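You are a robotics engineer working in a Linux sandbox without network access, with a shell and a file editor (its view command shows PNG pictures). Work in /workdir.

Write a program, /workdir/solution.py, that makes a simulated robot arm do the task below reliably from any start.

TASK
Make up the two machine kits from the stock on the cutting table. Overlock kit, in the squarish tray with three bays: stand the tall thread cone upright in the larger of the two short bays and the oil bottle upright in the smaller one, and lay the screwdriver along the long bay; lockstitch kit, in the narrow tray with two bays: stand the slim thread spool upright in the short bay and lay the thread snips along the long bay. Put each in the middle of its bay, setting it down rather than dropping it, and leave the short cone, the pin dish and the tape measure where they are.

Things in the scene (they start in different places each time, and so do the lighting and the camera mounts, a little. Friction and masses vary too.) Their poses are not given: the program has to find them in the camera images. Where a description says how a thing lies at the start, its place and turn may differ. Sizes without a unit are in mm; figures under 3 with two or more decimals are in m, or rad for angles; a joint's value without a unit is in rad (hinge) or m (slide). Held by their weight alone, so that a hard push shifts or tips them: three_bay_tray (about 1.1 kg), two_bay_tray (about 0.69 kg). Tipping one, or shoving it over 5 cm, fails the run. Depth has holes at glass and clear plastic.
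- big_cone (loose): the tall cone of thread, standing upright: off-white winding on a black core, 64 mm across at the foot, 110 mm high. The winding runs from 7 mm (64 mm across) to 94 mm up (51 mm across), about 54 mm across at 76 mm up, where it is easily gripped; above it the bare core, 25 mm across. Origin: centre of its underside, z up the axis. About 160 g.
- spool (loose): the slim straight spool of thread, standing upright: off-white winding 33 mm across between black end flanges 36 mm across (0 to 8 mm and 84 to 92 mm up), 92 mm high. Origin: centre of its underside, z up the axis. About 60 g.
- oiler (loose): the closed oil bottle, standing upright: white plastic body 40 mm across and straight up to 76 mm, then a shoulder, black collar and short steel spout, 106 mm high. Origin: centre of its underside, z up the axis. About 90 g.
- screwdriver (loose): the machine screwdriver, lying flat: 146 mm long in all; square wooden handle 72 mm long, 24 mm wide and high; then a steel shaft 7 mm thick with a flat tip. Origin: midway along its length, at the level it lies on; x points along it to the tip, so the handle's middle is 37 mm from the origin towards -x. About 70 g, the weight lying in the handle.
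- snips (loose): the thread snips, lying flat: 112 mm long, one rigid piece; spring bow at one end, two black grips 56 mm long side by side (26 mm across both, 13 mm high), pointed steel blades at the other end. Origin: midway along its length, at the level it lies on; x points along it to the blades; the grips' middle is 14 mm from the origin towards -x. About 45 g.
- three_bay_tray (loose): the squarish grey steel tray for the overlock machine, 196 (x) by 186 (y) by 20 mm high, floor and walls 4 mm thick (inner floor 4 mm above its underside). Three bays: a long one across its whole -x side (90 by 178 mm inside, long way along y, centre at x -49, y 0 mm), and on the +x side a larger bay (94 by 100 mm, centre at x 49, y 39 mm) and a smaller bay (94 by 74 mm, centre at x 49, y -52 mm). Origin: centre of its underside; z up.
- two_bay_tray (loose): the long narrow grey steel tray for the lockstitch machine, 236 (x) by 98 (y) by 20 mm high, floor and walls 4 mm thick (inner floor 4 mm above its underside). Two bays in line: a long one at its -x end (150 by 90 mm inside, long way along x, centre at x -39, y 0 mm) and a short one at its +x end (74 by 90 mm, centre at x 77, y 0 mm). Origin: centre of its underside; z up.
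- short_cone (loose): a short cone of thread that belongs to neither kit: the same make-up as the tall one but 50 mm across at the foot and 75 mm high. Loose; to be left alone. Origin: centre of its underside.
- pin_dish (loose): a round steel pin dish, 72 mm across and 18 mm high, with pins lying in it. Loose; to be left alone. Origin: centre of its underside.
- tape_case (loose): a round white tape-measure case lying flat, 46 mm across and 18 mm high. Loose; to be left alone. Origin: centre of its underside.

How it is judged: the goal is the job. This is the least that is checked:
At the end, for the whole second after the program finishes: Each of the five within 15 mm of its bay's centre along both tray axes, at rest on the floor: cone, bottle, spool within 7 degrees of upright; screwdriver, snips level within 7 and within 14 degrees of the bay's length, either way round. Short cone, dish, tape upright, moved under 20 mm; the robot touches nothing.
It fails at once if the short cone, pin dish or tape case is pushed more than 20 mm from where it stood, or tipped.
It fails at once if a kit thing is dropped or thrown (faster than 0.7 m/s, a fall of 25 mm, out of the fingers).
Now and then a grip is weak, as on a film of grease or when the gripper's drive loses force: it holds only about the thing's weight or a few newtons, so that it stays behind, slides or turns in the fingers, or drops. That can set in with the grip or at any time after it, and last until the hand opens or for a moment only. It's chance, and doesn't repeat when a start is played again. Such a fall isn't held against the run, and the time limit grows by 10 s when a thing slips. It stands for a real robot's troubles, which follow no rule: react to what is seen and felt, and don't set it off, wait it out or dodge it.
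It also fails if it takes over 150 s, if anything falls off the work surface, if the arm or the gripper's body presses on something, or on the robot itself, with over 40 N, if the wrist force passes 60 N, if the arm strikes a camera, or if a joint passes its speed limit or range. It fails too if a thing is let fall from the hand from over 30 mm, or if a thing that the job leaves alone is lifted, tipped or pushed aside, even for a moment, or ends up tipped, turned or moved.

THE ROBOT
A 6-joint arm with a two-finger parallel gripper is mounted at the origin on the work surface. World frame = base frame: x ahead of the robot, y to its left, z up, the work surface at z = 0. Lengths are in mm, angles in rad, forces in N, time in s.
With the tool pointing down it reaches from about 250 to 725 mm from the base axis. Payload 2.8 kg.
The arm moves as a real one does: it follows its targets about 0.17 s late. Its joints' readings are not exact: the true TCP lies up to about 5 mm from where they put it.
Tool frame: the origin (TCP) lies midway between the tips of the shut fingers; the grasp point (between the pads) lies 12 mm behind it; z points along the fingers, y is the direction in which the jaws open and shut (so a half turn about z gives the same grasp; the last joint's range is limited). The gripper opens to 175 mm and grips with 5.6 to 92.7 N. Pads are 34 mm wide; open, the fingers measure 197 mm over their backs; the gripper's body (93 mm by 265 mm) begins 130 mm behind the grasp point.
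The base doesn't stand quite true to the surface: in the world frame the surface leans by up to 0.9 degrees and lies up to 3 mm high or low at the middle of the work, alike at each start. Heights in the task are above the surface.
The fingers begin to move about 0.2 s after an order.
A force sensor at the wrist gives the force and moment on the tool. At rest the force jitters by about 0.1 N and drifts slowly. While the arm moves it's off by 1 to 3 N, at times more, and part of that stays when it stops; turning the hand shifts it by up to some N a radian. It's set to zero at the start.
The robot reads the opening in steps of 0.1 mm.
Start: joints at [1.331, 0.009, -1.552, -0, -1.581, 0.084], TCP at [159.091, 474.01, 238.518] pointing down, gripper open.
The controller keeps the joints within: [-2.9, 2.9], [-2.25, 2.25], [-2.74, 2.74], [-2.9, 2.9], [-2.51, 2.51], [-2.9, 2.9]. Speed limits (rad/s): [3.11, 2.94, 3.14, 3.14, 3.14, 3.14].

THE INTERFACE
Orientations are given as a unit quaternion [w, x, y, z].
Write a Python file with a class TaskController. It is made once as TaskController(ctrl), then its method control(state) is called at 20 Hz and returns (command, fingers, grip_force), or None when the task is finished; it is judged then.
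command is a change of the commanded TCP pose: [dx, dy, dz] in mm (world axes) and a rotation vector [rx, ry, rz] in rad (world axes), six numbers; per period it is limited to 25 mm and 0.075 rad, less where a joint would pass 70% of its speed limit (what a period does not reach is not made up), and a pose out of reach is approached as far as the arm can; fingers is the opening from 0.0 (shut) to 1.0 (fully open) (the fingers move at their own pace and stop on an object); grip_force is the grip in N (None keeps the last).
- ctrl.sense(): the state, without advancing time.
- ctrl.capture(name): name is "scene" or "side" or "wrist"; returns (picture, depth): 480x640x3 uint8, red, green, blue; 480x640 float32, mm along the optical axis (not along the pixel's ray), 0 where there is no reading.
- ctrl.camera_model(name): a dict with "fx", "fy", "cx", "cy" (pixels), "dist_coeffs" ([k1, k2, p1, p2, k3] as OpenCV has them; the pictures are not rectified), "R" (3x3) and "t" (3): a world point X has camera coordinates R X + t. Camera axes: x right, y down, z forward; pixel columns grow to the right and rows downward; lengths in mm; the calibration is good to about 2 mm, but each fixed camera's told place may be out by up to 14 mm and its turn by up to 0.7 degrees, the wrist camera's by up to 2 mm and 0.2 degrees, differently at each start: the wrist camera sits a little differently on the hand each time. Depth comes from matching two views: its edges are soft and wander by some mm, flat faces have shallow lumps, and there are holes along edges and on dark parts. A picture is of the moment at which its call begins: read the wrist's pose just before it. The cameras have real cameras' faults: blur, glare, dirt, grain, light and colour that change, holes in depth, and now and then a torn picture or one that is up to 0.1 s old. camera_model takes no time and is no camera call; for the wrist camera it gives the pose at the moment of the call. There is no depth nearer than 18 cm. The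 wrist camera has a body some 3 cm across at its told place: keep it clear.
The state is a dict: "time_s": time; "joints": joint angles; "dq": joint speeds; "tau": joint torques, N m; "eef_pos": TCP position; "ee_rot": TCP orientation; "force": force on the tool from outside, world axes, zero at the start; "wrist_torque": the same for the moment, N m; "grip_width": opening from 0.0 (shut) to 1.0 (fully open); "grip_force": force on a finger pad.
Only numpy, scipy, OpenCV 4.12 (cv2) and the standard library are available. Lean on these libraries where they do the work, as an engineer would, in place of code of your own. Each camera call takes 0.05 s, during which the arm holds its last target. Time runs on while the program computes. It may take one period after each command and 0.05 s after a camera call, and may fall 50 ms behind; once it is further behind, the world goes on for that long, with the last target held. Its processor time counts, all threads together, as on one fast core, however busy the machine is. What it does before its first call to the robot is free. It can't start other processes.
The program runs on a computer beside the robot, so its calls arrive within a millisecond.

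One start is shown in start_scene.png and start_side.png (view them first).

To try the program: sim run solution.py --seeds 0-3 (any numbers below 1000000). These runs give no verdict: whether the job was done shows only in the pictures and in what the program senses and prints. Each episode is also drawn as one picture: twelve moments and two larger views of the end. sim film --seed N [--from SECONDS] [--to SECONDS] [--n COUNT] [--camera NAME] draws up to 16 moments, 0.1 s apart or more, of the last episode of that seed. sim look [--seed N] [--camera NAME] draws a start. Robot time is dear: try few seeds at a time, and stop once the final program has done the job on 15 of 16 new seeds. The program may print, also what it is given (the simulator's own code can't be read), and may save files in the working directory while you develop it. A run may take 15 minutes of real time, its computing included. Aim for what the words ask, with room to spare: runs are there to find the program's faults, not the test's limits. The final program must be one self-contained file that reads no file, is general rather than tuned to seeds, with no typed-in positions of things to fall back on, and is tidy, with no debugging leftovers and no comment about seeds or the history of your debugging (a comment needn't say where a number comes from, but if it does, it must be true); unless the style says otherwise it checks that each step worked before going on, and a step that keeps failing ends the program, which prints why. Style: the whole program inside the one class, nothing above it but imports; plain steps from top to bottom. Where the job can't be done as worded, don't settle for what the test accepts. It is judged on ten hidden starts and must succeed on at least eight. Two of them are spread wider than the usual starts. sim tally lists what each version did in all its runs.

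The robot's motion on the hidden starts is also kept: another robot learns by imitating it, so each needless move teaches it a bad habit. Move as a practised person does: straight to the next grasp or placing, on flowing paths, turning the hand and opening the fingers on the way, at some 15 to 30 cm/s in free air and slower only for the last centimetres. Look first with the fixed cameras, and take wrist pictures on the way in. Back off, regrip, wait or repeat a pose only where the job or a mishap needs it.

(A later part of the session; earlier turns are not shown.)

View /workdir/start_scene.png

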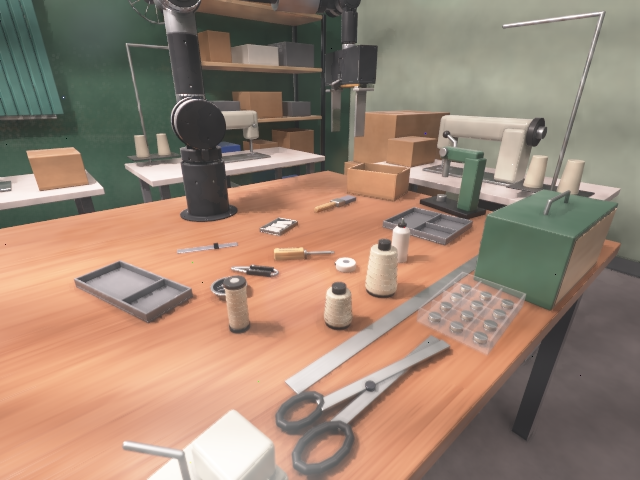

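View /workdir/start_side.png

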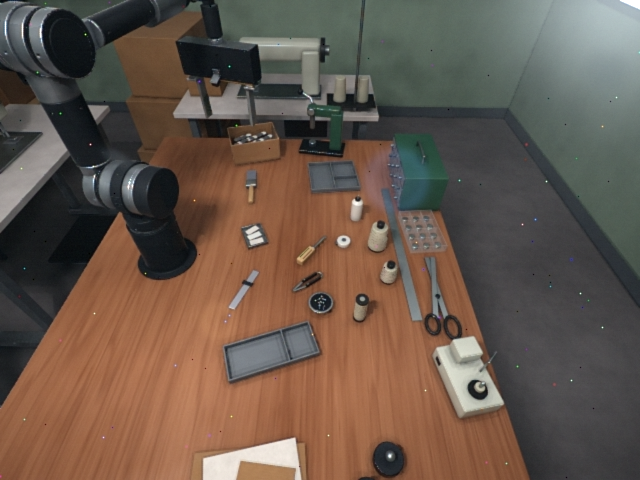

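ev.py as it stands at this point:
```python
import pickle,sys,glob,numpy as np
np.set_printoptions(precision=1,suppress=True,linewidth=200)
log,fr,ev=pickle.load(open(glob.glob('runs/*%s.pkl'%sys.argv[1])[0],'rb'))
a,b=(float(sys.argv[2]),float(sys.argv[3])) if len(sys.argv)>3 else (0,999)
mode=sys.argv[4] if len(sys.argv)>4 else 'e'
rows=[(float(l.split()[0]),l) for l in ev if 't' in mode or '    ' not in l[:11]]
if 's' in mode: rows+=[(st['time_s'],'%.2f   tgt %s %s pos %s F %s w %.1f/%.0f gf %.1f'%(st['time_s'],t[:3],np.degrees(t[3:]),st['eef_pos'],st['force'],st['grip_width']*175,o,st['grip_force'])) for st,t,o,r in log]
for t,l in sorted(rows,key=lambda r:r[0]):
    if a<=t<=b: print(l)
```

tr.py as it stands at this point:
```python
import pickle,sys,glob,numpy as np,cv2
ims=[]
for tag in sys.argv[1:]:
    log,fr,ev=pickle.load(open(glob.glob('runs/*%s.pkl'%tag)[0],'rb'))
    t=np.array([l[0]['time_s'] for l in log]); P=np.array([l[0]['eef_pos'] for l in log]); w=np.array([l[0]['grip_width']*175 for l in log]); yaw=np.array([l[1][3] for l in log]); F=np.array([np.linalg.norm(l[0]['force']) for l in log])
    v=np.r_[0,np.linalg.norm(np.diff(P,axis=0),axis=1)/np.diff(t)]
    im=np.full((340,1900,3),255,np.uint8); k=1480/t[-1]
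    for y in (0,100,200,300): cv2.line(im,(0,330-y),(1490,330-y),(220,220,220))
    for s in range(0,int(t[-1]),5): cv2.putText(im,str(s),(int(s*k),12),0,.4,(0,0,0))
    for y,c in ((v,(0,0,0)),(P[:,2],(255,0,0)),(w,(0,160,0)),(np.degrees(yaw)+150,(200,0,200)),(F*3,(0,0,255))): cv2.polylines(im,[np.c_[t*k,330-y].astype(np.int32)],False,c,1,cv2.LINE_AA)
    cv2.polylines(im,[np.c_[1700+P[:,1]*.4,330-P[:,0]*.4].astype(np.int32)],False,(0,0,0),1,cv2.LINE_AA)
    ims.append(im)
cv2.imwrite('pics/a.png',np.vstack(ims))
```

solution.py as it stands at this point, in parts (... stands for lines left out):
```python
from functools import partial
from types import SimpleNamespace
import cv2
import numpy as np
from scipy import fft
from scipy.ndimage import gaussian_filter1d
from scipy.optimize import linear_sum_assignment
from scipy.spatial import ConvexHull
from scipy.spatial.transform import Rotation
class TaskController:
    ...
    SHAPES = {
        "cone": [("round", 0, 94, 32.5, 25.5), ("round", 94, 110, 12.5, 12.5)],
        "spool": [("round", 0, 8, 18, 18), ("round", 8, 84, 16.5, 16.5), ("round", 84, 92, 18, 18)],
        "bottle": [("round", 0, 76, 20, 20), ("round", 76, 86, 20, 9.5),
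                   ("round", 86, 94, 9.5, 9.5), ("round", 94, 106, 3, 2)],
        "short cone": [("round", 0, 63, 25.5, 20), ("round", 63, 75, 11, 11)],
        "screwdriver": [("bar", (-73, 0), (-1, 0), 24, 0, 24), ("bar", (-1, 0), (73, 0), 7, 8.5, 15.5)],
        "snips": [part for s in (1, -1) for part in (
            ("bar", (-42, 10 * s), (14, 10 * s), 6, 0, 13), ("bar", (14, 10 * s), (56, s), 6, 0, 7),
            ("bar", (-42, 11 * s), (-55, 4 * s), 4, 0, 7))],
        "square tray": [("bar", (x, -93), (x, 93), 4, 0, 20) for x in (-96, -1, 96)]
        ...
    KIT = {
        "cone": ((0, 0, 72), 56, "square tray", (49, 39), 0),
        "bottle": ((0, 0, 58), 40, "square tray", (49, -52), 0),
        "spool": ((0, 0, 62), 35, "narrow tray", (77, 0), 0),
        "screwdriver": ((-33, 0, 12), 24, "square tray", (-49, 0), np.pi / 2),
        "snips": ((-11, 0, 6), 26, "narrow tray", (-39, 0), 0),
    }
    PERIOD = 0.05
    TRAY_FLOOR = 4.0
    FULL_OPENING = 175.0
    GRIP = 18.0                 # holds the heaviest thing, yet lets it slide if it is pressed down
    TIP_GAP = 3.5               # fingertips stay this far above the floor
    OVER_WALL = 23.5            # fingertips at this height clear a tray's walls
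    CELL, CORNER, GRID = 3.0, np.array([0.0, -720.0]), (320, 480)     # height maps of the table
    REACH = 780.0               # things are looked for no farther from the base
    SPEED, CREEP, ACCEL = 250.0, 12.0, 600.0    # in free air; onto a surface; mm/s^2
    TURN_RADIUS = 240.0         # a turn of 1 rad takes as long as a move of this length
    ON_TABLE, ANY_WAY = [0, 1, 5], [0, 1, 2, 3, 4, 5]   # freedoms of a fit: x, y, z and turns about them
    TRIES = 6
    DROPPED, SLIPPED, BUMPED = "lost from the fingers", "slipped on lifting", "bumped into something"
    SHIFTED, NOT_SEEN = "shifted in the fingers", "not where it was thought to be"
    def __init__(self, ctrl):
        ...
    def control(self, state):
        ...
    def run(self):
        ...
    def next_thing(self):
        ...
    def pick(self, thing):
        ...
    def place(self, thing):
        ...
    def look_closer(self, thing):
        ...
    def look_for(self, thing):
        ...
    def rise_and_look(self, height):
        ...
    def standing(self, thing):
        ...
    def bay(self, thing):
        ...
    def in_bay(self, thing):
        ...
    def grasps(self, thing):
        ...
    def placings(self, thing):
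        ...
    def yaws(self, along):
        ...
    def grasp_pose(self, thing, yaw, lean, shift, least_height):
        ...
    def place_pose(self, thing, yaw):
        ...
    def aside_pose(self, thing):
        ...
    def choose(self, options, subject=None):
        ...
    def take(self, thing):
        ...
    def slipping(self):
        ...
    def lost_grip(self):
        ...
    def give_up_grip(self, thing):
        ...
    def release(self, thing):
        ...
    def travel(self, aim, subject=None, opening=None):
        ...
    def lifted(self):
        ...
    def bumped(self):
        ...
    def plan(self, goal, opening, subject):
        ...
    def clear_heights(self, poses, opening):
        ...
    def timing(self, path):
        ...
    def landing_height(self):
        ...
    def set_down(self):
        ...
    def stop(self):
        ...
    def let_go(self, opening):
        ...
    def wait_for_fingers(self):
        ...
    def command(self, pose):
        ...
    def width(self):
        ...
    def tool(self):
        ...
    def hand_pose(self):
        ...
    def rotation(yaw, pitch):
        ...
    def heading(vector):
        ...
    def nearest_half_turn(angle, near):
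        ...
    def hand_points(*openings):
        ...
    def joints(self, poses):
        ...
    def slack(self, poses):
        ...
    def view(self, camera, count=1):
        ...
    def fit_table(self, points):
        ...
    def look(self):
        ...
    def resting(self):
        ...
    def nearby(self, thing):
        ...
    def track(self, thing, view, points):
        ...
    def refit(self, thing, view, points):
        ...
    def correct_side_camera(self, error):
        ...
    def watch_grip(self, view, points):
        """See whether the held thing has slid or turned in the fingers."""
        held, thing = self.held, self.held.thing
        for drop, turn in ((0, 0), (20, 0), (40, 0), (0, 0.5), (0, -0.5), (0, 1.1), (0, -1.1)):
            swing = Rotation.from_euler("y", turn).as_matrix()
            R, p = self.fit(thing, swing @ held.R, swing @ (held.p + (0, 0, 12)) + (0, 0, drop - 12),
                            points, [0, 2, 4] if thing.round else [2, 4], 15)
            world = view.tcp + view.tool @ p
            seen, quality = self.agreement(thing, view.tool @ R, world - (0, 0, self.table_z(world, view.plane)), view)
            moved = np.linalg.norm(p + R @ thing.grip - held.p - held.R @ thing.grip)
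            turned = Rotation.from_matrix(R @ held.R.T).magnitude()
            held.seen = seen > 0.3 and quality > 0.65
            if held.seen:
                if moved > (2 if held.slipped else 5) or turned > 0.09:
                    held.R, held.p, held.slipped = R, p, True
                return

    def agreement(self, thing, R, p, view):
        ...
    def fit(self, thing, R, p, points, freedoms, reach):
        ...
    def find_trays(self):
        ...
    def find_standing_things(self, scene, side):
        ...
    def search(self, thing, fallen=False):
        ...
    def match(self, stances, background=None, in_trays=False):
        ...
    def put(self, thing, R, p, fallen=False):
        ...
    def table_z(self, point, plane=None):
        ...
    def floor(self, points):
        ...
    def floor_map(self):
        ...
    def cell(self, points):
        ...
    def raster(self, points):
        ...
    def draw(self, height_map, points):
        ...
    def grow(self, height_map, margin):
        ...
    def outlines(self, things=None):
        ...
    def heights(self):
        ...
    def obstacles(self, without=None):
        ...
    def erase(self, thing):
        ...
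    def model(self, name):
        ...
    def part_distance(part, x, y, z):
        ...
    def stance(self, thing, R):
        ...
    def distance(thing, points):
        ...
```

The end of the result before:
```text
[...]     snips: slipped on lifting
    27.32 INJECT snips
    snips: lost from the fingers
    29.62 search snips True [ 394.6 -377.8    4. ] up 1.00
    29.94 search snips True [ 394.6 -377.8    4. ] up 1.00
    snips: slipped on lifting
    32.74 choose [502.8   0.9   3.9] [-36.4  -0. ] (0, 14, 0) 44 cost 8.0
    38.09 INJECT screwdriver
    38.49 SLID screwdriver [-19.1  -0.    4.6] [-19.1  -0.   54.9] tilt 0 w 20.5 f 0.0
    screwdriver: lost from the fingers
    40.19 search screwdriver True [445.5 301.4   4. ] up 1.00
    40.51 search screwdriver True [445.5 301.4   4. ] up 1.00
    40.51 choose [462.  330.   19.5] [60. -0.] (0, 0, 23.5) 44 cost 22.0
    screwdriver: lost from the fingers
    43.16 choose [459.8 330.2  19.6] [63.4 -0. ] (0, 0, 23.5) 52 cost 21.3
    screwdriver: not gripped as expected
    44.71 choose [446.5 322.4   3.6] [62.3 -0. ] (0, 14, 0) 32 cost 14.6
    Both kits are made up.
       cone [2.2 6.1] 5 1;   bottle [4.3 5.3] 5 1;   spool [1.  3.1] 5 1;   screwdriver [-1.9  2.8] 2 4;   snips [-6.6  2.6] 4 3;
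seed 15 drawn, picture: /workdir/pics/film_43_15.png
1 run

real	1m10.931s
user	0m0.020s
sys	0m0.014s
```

```bash
cd /workdir && python3 - <<'E'
import pickle,glob,os
for f in sorted(glob.glob('runs/[0-9]*.pkl'),key=os.path.getmtime):
    try: log,fr,ev=pickle.load(open(f,'rb'))
    except Exception as e: continue
    print(f,len(log))
    for e in ev:
        if 'SLID' in e or 'INJECT' in e: print('   ',e)
E
python3 ev.py 23012 22.5 33 e
```

```bash
cd /workdir && sim film --seed 15 --from 23.0 --to 24.1 --n 9 --camera wrist; cat fr.py
```

```text
runs/20550.pkl 490
    6.06 INJECT bottle
    23.18 SLID snips [10.6 -0.   4.5] [ 9.9 -0.   8.2] tilt 6 w 25.8 f 17.9
    26.57 INJECT snips
runs/20547.pkl 1026
    5.64 INJECT bottle
    39.20 INJECT snips
    39.50 SLID snips [10.5 -0.   4.5] [10.5 -0.  12.4] tilt -1 w 31.8 f 0.0
    51.22 INJECT screwdriver
runs/20548.pkl 955
    6.07 INJECT bottle
    6.37 SLID bottle [-0.4 -0.  47.1] [-1.5  0.  55.4] tilt 2 w 45.6 f 0.0
    38.89 INJECT screwdriver
    50.00 INJECT snips
runs/23012.pkl 825
    23.52 SLID snips [10.5 -0.   4.5] [11. -0.  6.] tilt -5 w 25.8 f 18.0
    27.32 INJECT snips
    38.09 INJECT screwdriver
    38.49 SLID screwdriver [-19.1  -0.    4.6] [-19.1  -0.   54.9] tilt 0 w 20.5 f 0.0
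23.23 got snips w 25.8 G [10.5 -0.   4.5] yaw 25 pitch 0
23.23 choose [ 389.4 -375.4   16.5] [-6.7  0.1] () 44 cost 1.0
23.52   grip seen True w 25.8 f 18.0
23.52 SLID snips [10.5 -0.   4.5] [11. -0.  6.] tilt -5 w 25.8 f 18.0
23.88   grip seen False w 25.8 f 18.0
24.12 set down snips by -1.0 dF [ 0.2  0.2 -0.3]
24.38 pick snips [ 473.3 -120.8    0. ] fix 0
24.38 choose [ 463.3 -125.4    5.6] [24.9  0. ] (0, 0, 0) 54 cost 0.6
25.52 got snips w 25.8 G [10.7 -0.   5. ] yaw 24 pitch 0
25.52 choose [ 389.3 -375.4   17. ] [-6.7  0. ] () 44 cost 1.0
25.82   grip seen True w 25.8 f 17.9
25.98   grip seen False w 25.8 f 17.9
26.12   grip seen False w 25.8 f 17.9
26.27   grip seen False w 25.8 f 17.9
26.57   grip seen False w 25.8 f 17.9
26.88   grip seen False w 25.8 f 17.9
27.18   grip seen False w 25.8 f 17.9
27.32 INJECT snips
27.48   grip seen False w 25.8 f 17.9
28.12   grip seen False w 0.4 f 0.0
29.62 search snips True [ 394.6 -377.8    4. ] up 1.00
29.94 search snips True [ 394.6 -377.8    4. ] up 1.00
29.94 pick snips [ 394.6 -377.8    4. ] fix 0
29.94 choose [ 384.  -375.    13.7] [-15.   0.] (0, 0, 0) 46 cost 2.2
31.54 got snips w 25.8 G [10.6 -0.1  4.3] yaw -13 pitch 0
31.54 choose [ 391.2 -375.9   15.9] [-6.7 -0.3] () 44 cost 1.6
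32.04   grip seen True w 26.0 f 3.2
32.49 set down snips by 0.1 dF [ 0.4 -0.3 -0.2]
32.74 pick screwdriver [487.5  12.2   0. ] fix 5
32.74 choose [502.8   0.9   3.9] [-36.4  -0. ] (0, 14, 0) 44 cost 8.0
```

```text
picture: /workdir/pics/part_5_15.png
import pickle,sys,glob,numpy as np,cv2
log,fr,ev=pickle.load(open(glob.glob('runs/*%s.pkl'%sys.argv[1])[0],'rb'))
a,b=float(sys.argv[2]),float(sys.argv[3]); ims=[]
for n,m,st,_,d in fr:
    if n=='wrist' and a<=st['time_s']<=b:
        d=d[:190]/10; im=cv2.applyColorMap(np.clip((np.percentile(d,97)-d)*1.8+10,0,255).astype(np.uint8),cv2.COLORMAP_TURBO); im[d==0]=0
        im=cv2.resize(im,None,fx=1.4,fy=1.4); cv2.putText(im,'%.2f z%.0f'%(st['time_s'],st['eef_pos'][2]),(5,15),0,.5,(255,255,255)); ims.append(im)
ims=ims[::max(1,-(-len(ims)//16))]; ims+=[ims[0]*0]*(-len(ims)%4)
cv2.imwrite('pics/a.png',np.vstack([np.hstack(ims[i:i+4]) for i in range(0,len(ims),4)]))
```

View /workdir/pics/part_5_15.png

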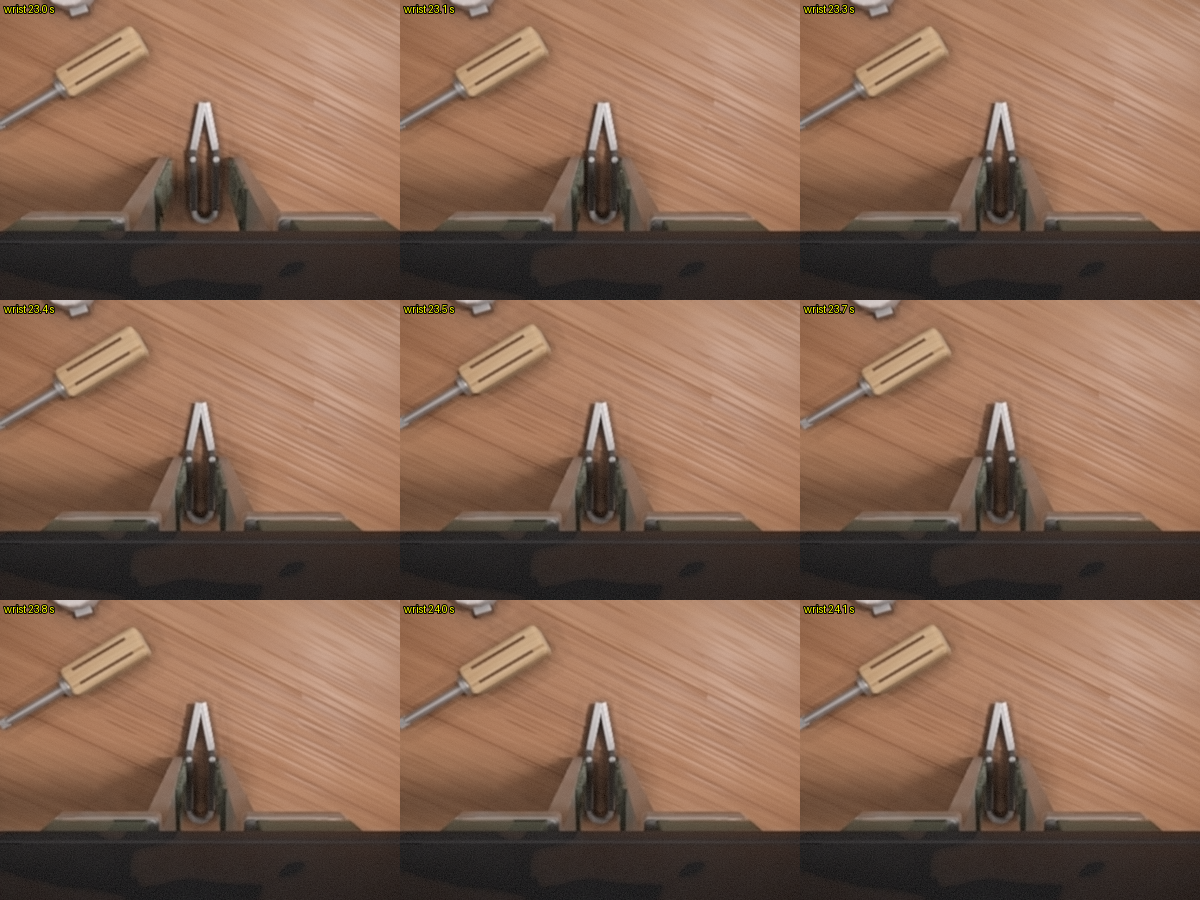

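```bash
cd /workdir && python3 - <<'E'
s=open('solution.py').read()
s=s.replace('''        held, thing = self.held, self.held.thing
        for drop, turn in''','''        held, thing = self.held, self.held.thing
        least_move, least_turn = (5, 0.09) if thing.round else (7, 0.22)    # thin things are measured less well
        for drop, turn in''')
s=s.replace("if moved > (2 if held.slipped else 5) or turned > 0.09:","if moved > (2 if held.slipped else least_move) or turned > least_turn:")
open('solution.py','w').write(s)
E
echo "{}" > inject.txt; time sim run dev.py --seeds 16-19 2>&1 | tail -60
```

```text
seed 16: ran (36.77 s, 0.72 s of it while the program computed)
  peaks (forces smoothed over 0.04 s; joint_speed as a share of its limit): {'wrist_N': 23.33, 'joint_speed': 0.51}
  printed:
    pid 30601
    Both kits are made up.
       cone [-1.9  4.4] 5 1;   bottle [1.5 5.4] 5 1;   spool [-0.8  3.2] 5 1;   screwdriver [-2.3  2.6] 2 1;   snips [-0.7  1.7] 4 1;
seed 17: ran (38.03 s, 0.88 s of it while the program computed)
  peaks (forces smoothed over 0.04 s; joint_speed as a share of its limit): {'wrist_N': 19.03, 'joint_speed': 0.5}
  printed:
    pid 30604
    spool: slipped on lifting
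    Both kits are made up.
       cone [1.2 6.6] 5 1;   bottle [1.9 1.4] 5 1;   spool [-0.4  0.7] 5 2;   screwdriver [2.4 0.3] 2 1;   snips [-0.7  1.7] 4 1;
seed 18: ran (41.29 s, 0.69 s of it while the program computed)
  peaks (forces smoothed over 0.04 s; joint_speed as a share of its limit): {'wrist_N': 23.26, 'joint_speed': 0.41}
  printed:
    pid 30605
    spool: slipped on lifting
    snips: slipped on lifting
    Both kits are made up.
       cone [-1.1  1.1] 5 1;   bottle [1.4 4.1] 3 1;   spool [0.9 4.5] 5 2;   screwdriver [-2.4  1.3] 2 1;   snips [0.4 1.1] 2 2;
seed 19: ran (38.68 s, 0.72 s of it while the program computed)
  peaks (forces smoothed over 0.04 s; joint_speed as a share of its limit): {'wrist_N': 17.78, 'joint_speed': 0.45}
  printed:
    pid 30603
    bottle: slipped on lifting
    Both kits are made up.
       cone [1.1 3.3] 5 1;   bottle [0.6 5.2] 5 2;   spool [2.5 1.6] 5 1;   screwdriver [-1.7 -0.2] 2 1;   snips [-0.4  2.2] 2 1;
seed 16 drawn, picture: /workdir/pics/film_47_16.png
seed 17 drawn, picture: /workdir/pics/film_47_17.png
seed 18 drawn, picture: /workdir/pics/film_47_18.png
seed 19 drawn, picture: /workdir/pics/film_47_19.png
4 run

real	1m22.705s
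user	0m0.034s
sys	0m0.000s
```

```bash
cd /workdir && for p in 30604 30605 30603; do echo == $p; python3 ev.py $p | grep -B4 -A6 -E "f [0-9]\.[0-9]|SLID" | head -50; done; python3 tr.py 30601 30604
```

View /workdir/pics/a.png

```text
== 30604
7.16 pick spool [616.2   9.7   0. ] fix 5
7.16 choose [616.2   9.7  49.4] [-3.6  0. ] (0, 0, 0) 63 cost 0.4
9.81 got spool w 34.6 G [-0.5  0.  50.9] yaw -4 pitch 0
9.81 choose [ 489.9 -361.4   56.9] [-3.6  0.1] () 53 cost 0.4
10.31   grip seen True w 35.1 f 1.4
10.81 set down spool by 0.8 dF [ 0.4  0.4 -0.3]
11.06 pick spool [617.1  11.2   0. ] fix 0
11.06 choose [617.1  11.2  49.7] [-3.5  0. ] (0, 0, 0) 63 cost 0.4
12.11 got spool w 34.6 G [-0.5 -0.  51. ] yaw -4 pitch 0
12.11 choose [ 489.9 -361.4   57. ] [-3.5  0.1] () 53 cost 0.4
12.41   grip seen True w 34.6 f 18.0
== 30605
0.25 pick spool [624.9  47.1   0. ] fix 0
0.25 choose [624.9  47.1  50. ] [11.4  0. ] (0, 0, 0) 63 cost 1.1
4.74 got spool w 34.6 G [-0.6 -0.  51. ] yaw 11 pitch 0
4.74 choose [598.6 318.   50.3] [11.4  0.1] () 53 cost 0.5
5.24   grip seen True w 35.0 f 4.1
5.69 set down spool by 0.3 dF [0.4 0.2 0.2]
5.94 pick spool [624.8  35.    0. ] fix 0
5.94 choose [624.8  35.   47.6] [11.4  0. ] (0, 0, 0) 63 cost 0.5
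6.99 got spool w 34.6 G [-0.7  0.  51.3] yaw 11 pitch 0
6.99 choose [598.7 318.1  50.6] [11.4  0.1] () 53 cost 0.5
7.29   grip seen True w 34.6 f 18.0
--
29.89 pick snips [464.5 169.1   0. ] fix 5
29.89 choose [469.5 159.3   1. ] [117.5   0. ] (0, 0, 0) 54 cost 1.5
32.94 got snips w 25.8 G [11.   0.   4.5] yaw 118 pitch 0
32.94 choose [473.1 312.2   5.1] [2.4 0. ] () 44 cost 1.9
33.39   grip seen True w 26.0 f 1.8
33.94 set down snips by 2.6 dF [-0.1 -0.2  0.2]
34.19 pick snips [466.  170.2   0. ] fix 0
34.19 choose [471.1 160.5   0.6] [117.6   0. ] (0, 0, 0) 54 cost 1.0
35.24 got snips w 25.8 G [10.9  0.   3.6] yaw 117 pitch 0
35.24 choose [473.9 310.8   3.8] [2.5 0. ] () 44 cost 2.7
35.54   grip seen True w 25.8 f 18.0
== 30603
15.82 pick bottle [ 573.6 -104.2    0. ] fix 3
15.82 choose [ 573.6 -104.2   45. ] [11.4  0. ] (0, 0, 0) 68 cost 0.4
18.12 got bottle w 39.6 G [-0.5 -0.  47. ] yaw 11 pitch 0
18.12 choose [ 505.2 -350.6   55.1] [11.4  0.1] () 58 cost 0.4
18.68   grip seen True w 39.5 f 5.1
19.23 set down bottle by 2.5 dF [ 0.5 -0.3 -0.3]
19.48 pick bottle [ 574.  -104.3    0. ] fix 0
19.48 choose [ 574.  -104.3   44.9] [11.4  0. ] (0, 0, 0) 68 cost 0.4
20.52 got bottle w 39.5 G [-0.7 -0.  46.4] yaw 11 pitch 0
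20.52 choose [ 505.4 -350.6   54.4] [11.4  0.1] () 58 cost 0.4
20.82   grip seen True w 39.5 f 18.0
```

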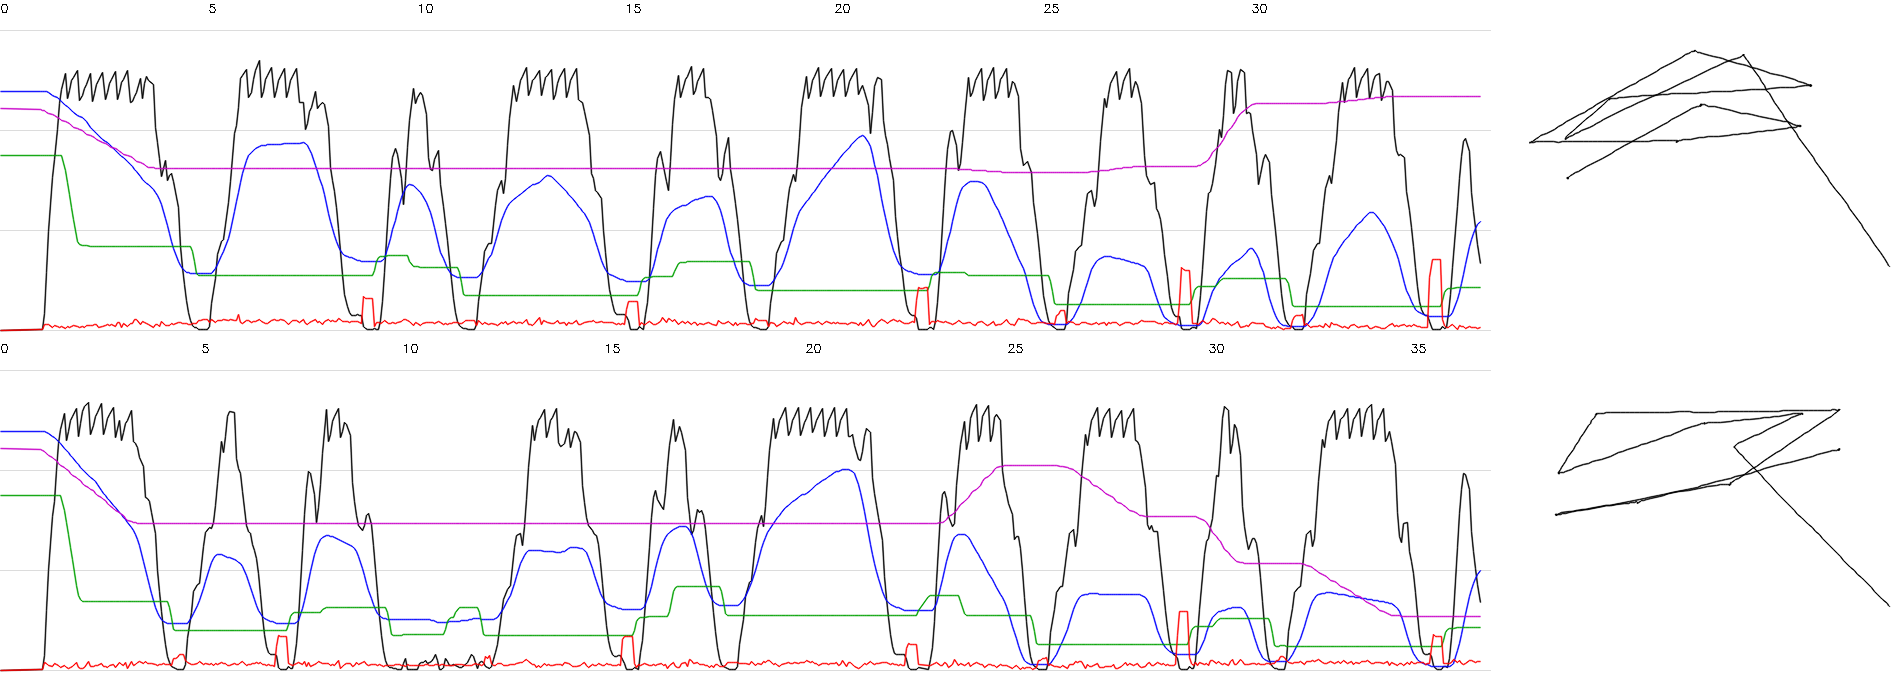

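```bash
cd /workdir && awk 'length>120{print FILENAME": "FNR}' solution.py; python3 -m pyflakes solution.py 2>&1 | head; grep -n -i "seed\|debug\|open(\|pickle" solution.py; md5sum solution.py; time sim run solution.py --seeds 100-103 2>&1 | tail -40
```

```text
89830a84e77fe4d7301896a51c6001f9  solution.py
seed 100: ran (36.93 s, 0.82 s of it while the program computed)
  peaks (forces smoothed over 0.04 s; joint_speed as a share of its limit): {'wrist_N': 15.61, 'joint_speed': 0.34}
  printed:
    Both kits are made up.
seed 101: ran (35.75 s, 0.7 s of it while the program computed)
  peaks (forces smoothed over 0.04 s; joint_speed as a share of its limit): {'wrist_N': 24.54, 'joint_speed': 0.48}
  printed:
    screwdriver: slipped on lifting
    Both kits are made up.
seed 102: ran (38.08 s, 0.72 s of it while the program computed)
  peaks (forces smoothed over 0.04 s; joint_speed as a share of its limit): {'wrist_N': 22.74, 'joint_speed': 0.4}
  printed:
    screwdriver: slipped on lifting
    Both kits are made up.
seed 103: ran (39.32 s, 0.72 s of it while the program computed)
  peaks (forces smoothed over 0.04 s; joint_speed as a share of its limit): {'wrist_N': 16.24, 'joint_speed': 0.53}
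  printed:
    screwdriver: lost from the fingers
    Both kits are made up.
seed 100 drawn, picture: /workdir/pics/film_51_100.png
seed 101 drawn, picture: /workdir/pics/film_51_101.png
seed 102 drawn, picture: /workdir/pics/film_51_102.png
seed 103 drawn, picture: /workdir/pics/film_51_103.png
4 run

real	1m16.660s
user	0m0.021s
sys	0m0.011s
```

```bash
cd /workdir && cat > ends.py <<'E'
import sys,cv2,numpy as np,glob,os
ims=[]
for s in sys.argv[1:]:
    f=max(glob.glob('pics/film_*_%s.png'%s),key=os.path.getmtime); im=cv2.imread(f)
    e=im[675:].copy(); sc=cv2.resize(im[450:675,900:],(600,450),interpolation=cv2.INTER_CUBIC)
    e=np.hstack([e,sc]); cv2.putText(e,s,(200,30),0,1,(0,0,255),2); ims.append(e)
cv2.imwrite('pics/a.png',np.vstack(ims))
E
python3 ends.py 100 101 102 103
```

View /workdir/pics/a.png

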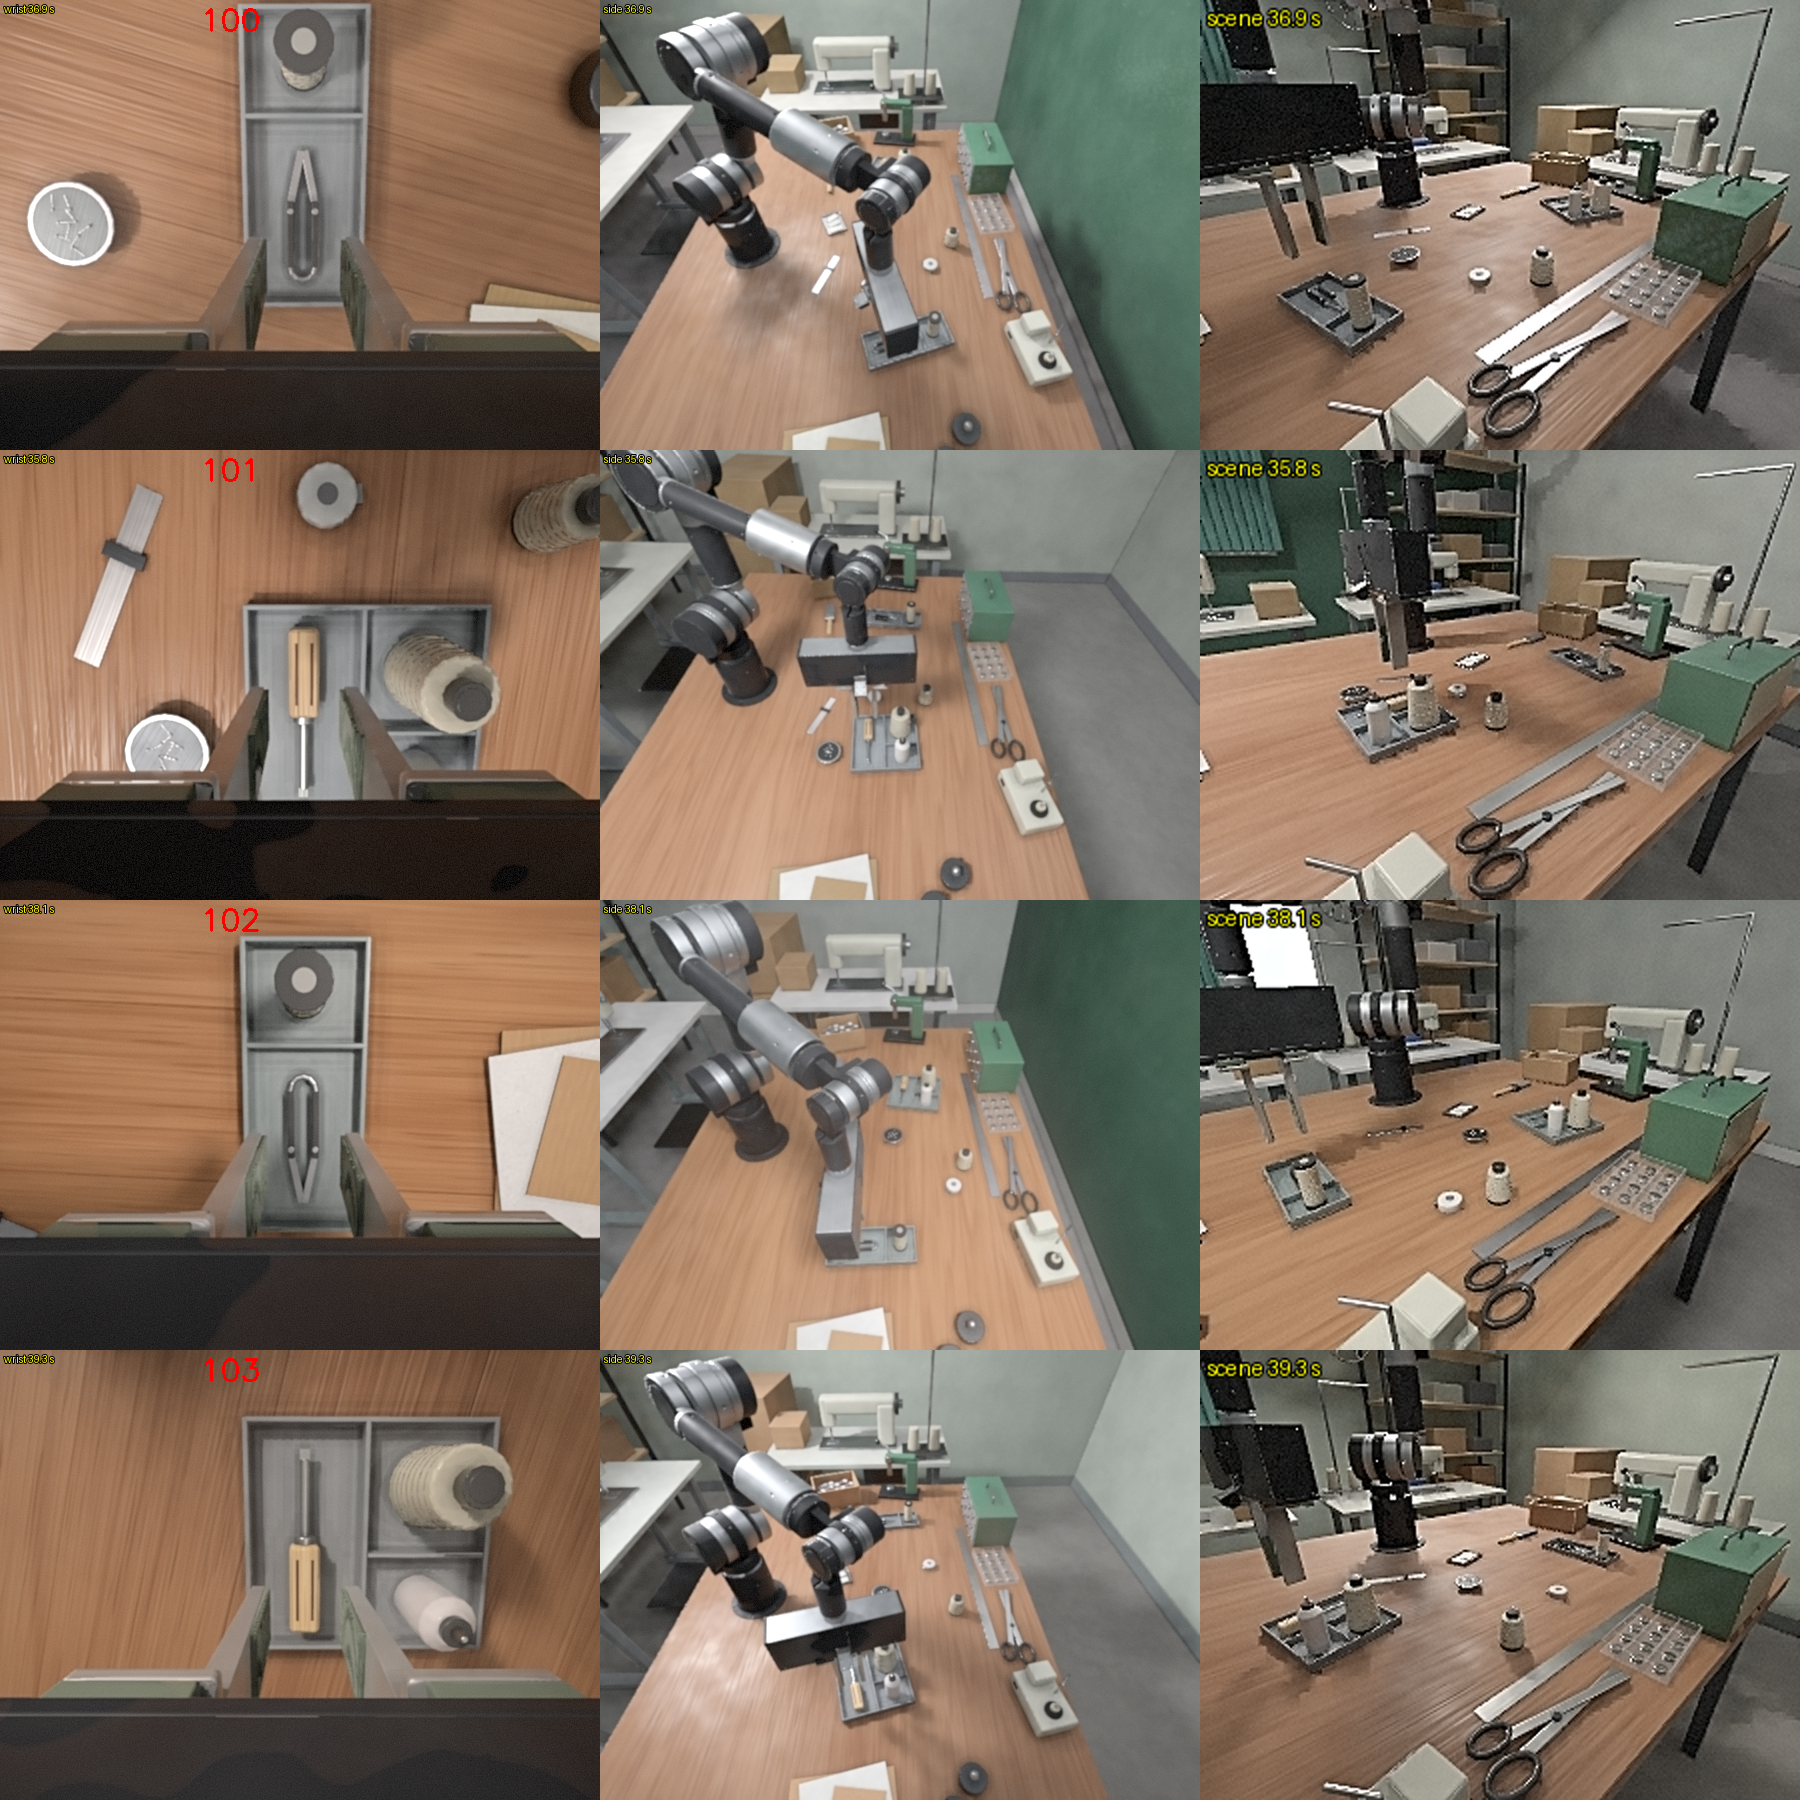

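```bash
cd /workdir && sim film --seed 103 --from 30.5 --to 35.5 --n 16 --camera wrist; sim film --seed 101 --from 27.5 --to 32.5 --n 16 --camera wrist
```

```text
picture: /workdir/pics/part_6_103.png
picture: /workdir/pics/part_7_101.png
```

View /workdir/pics/part_6_103.png

View /workdir/pics/part_7_101.png

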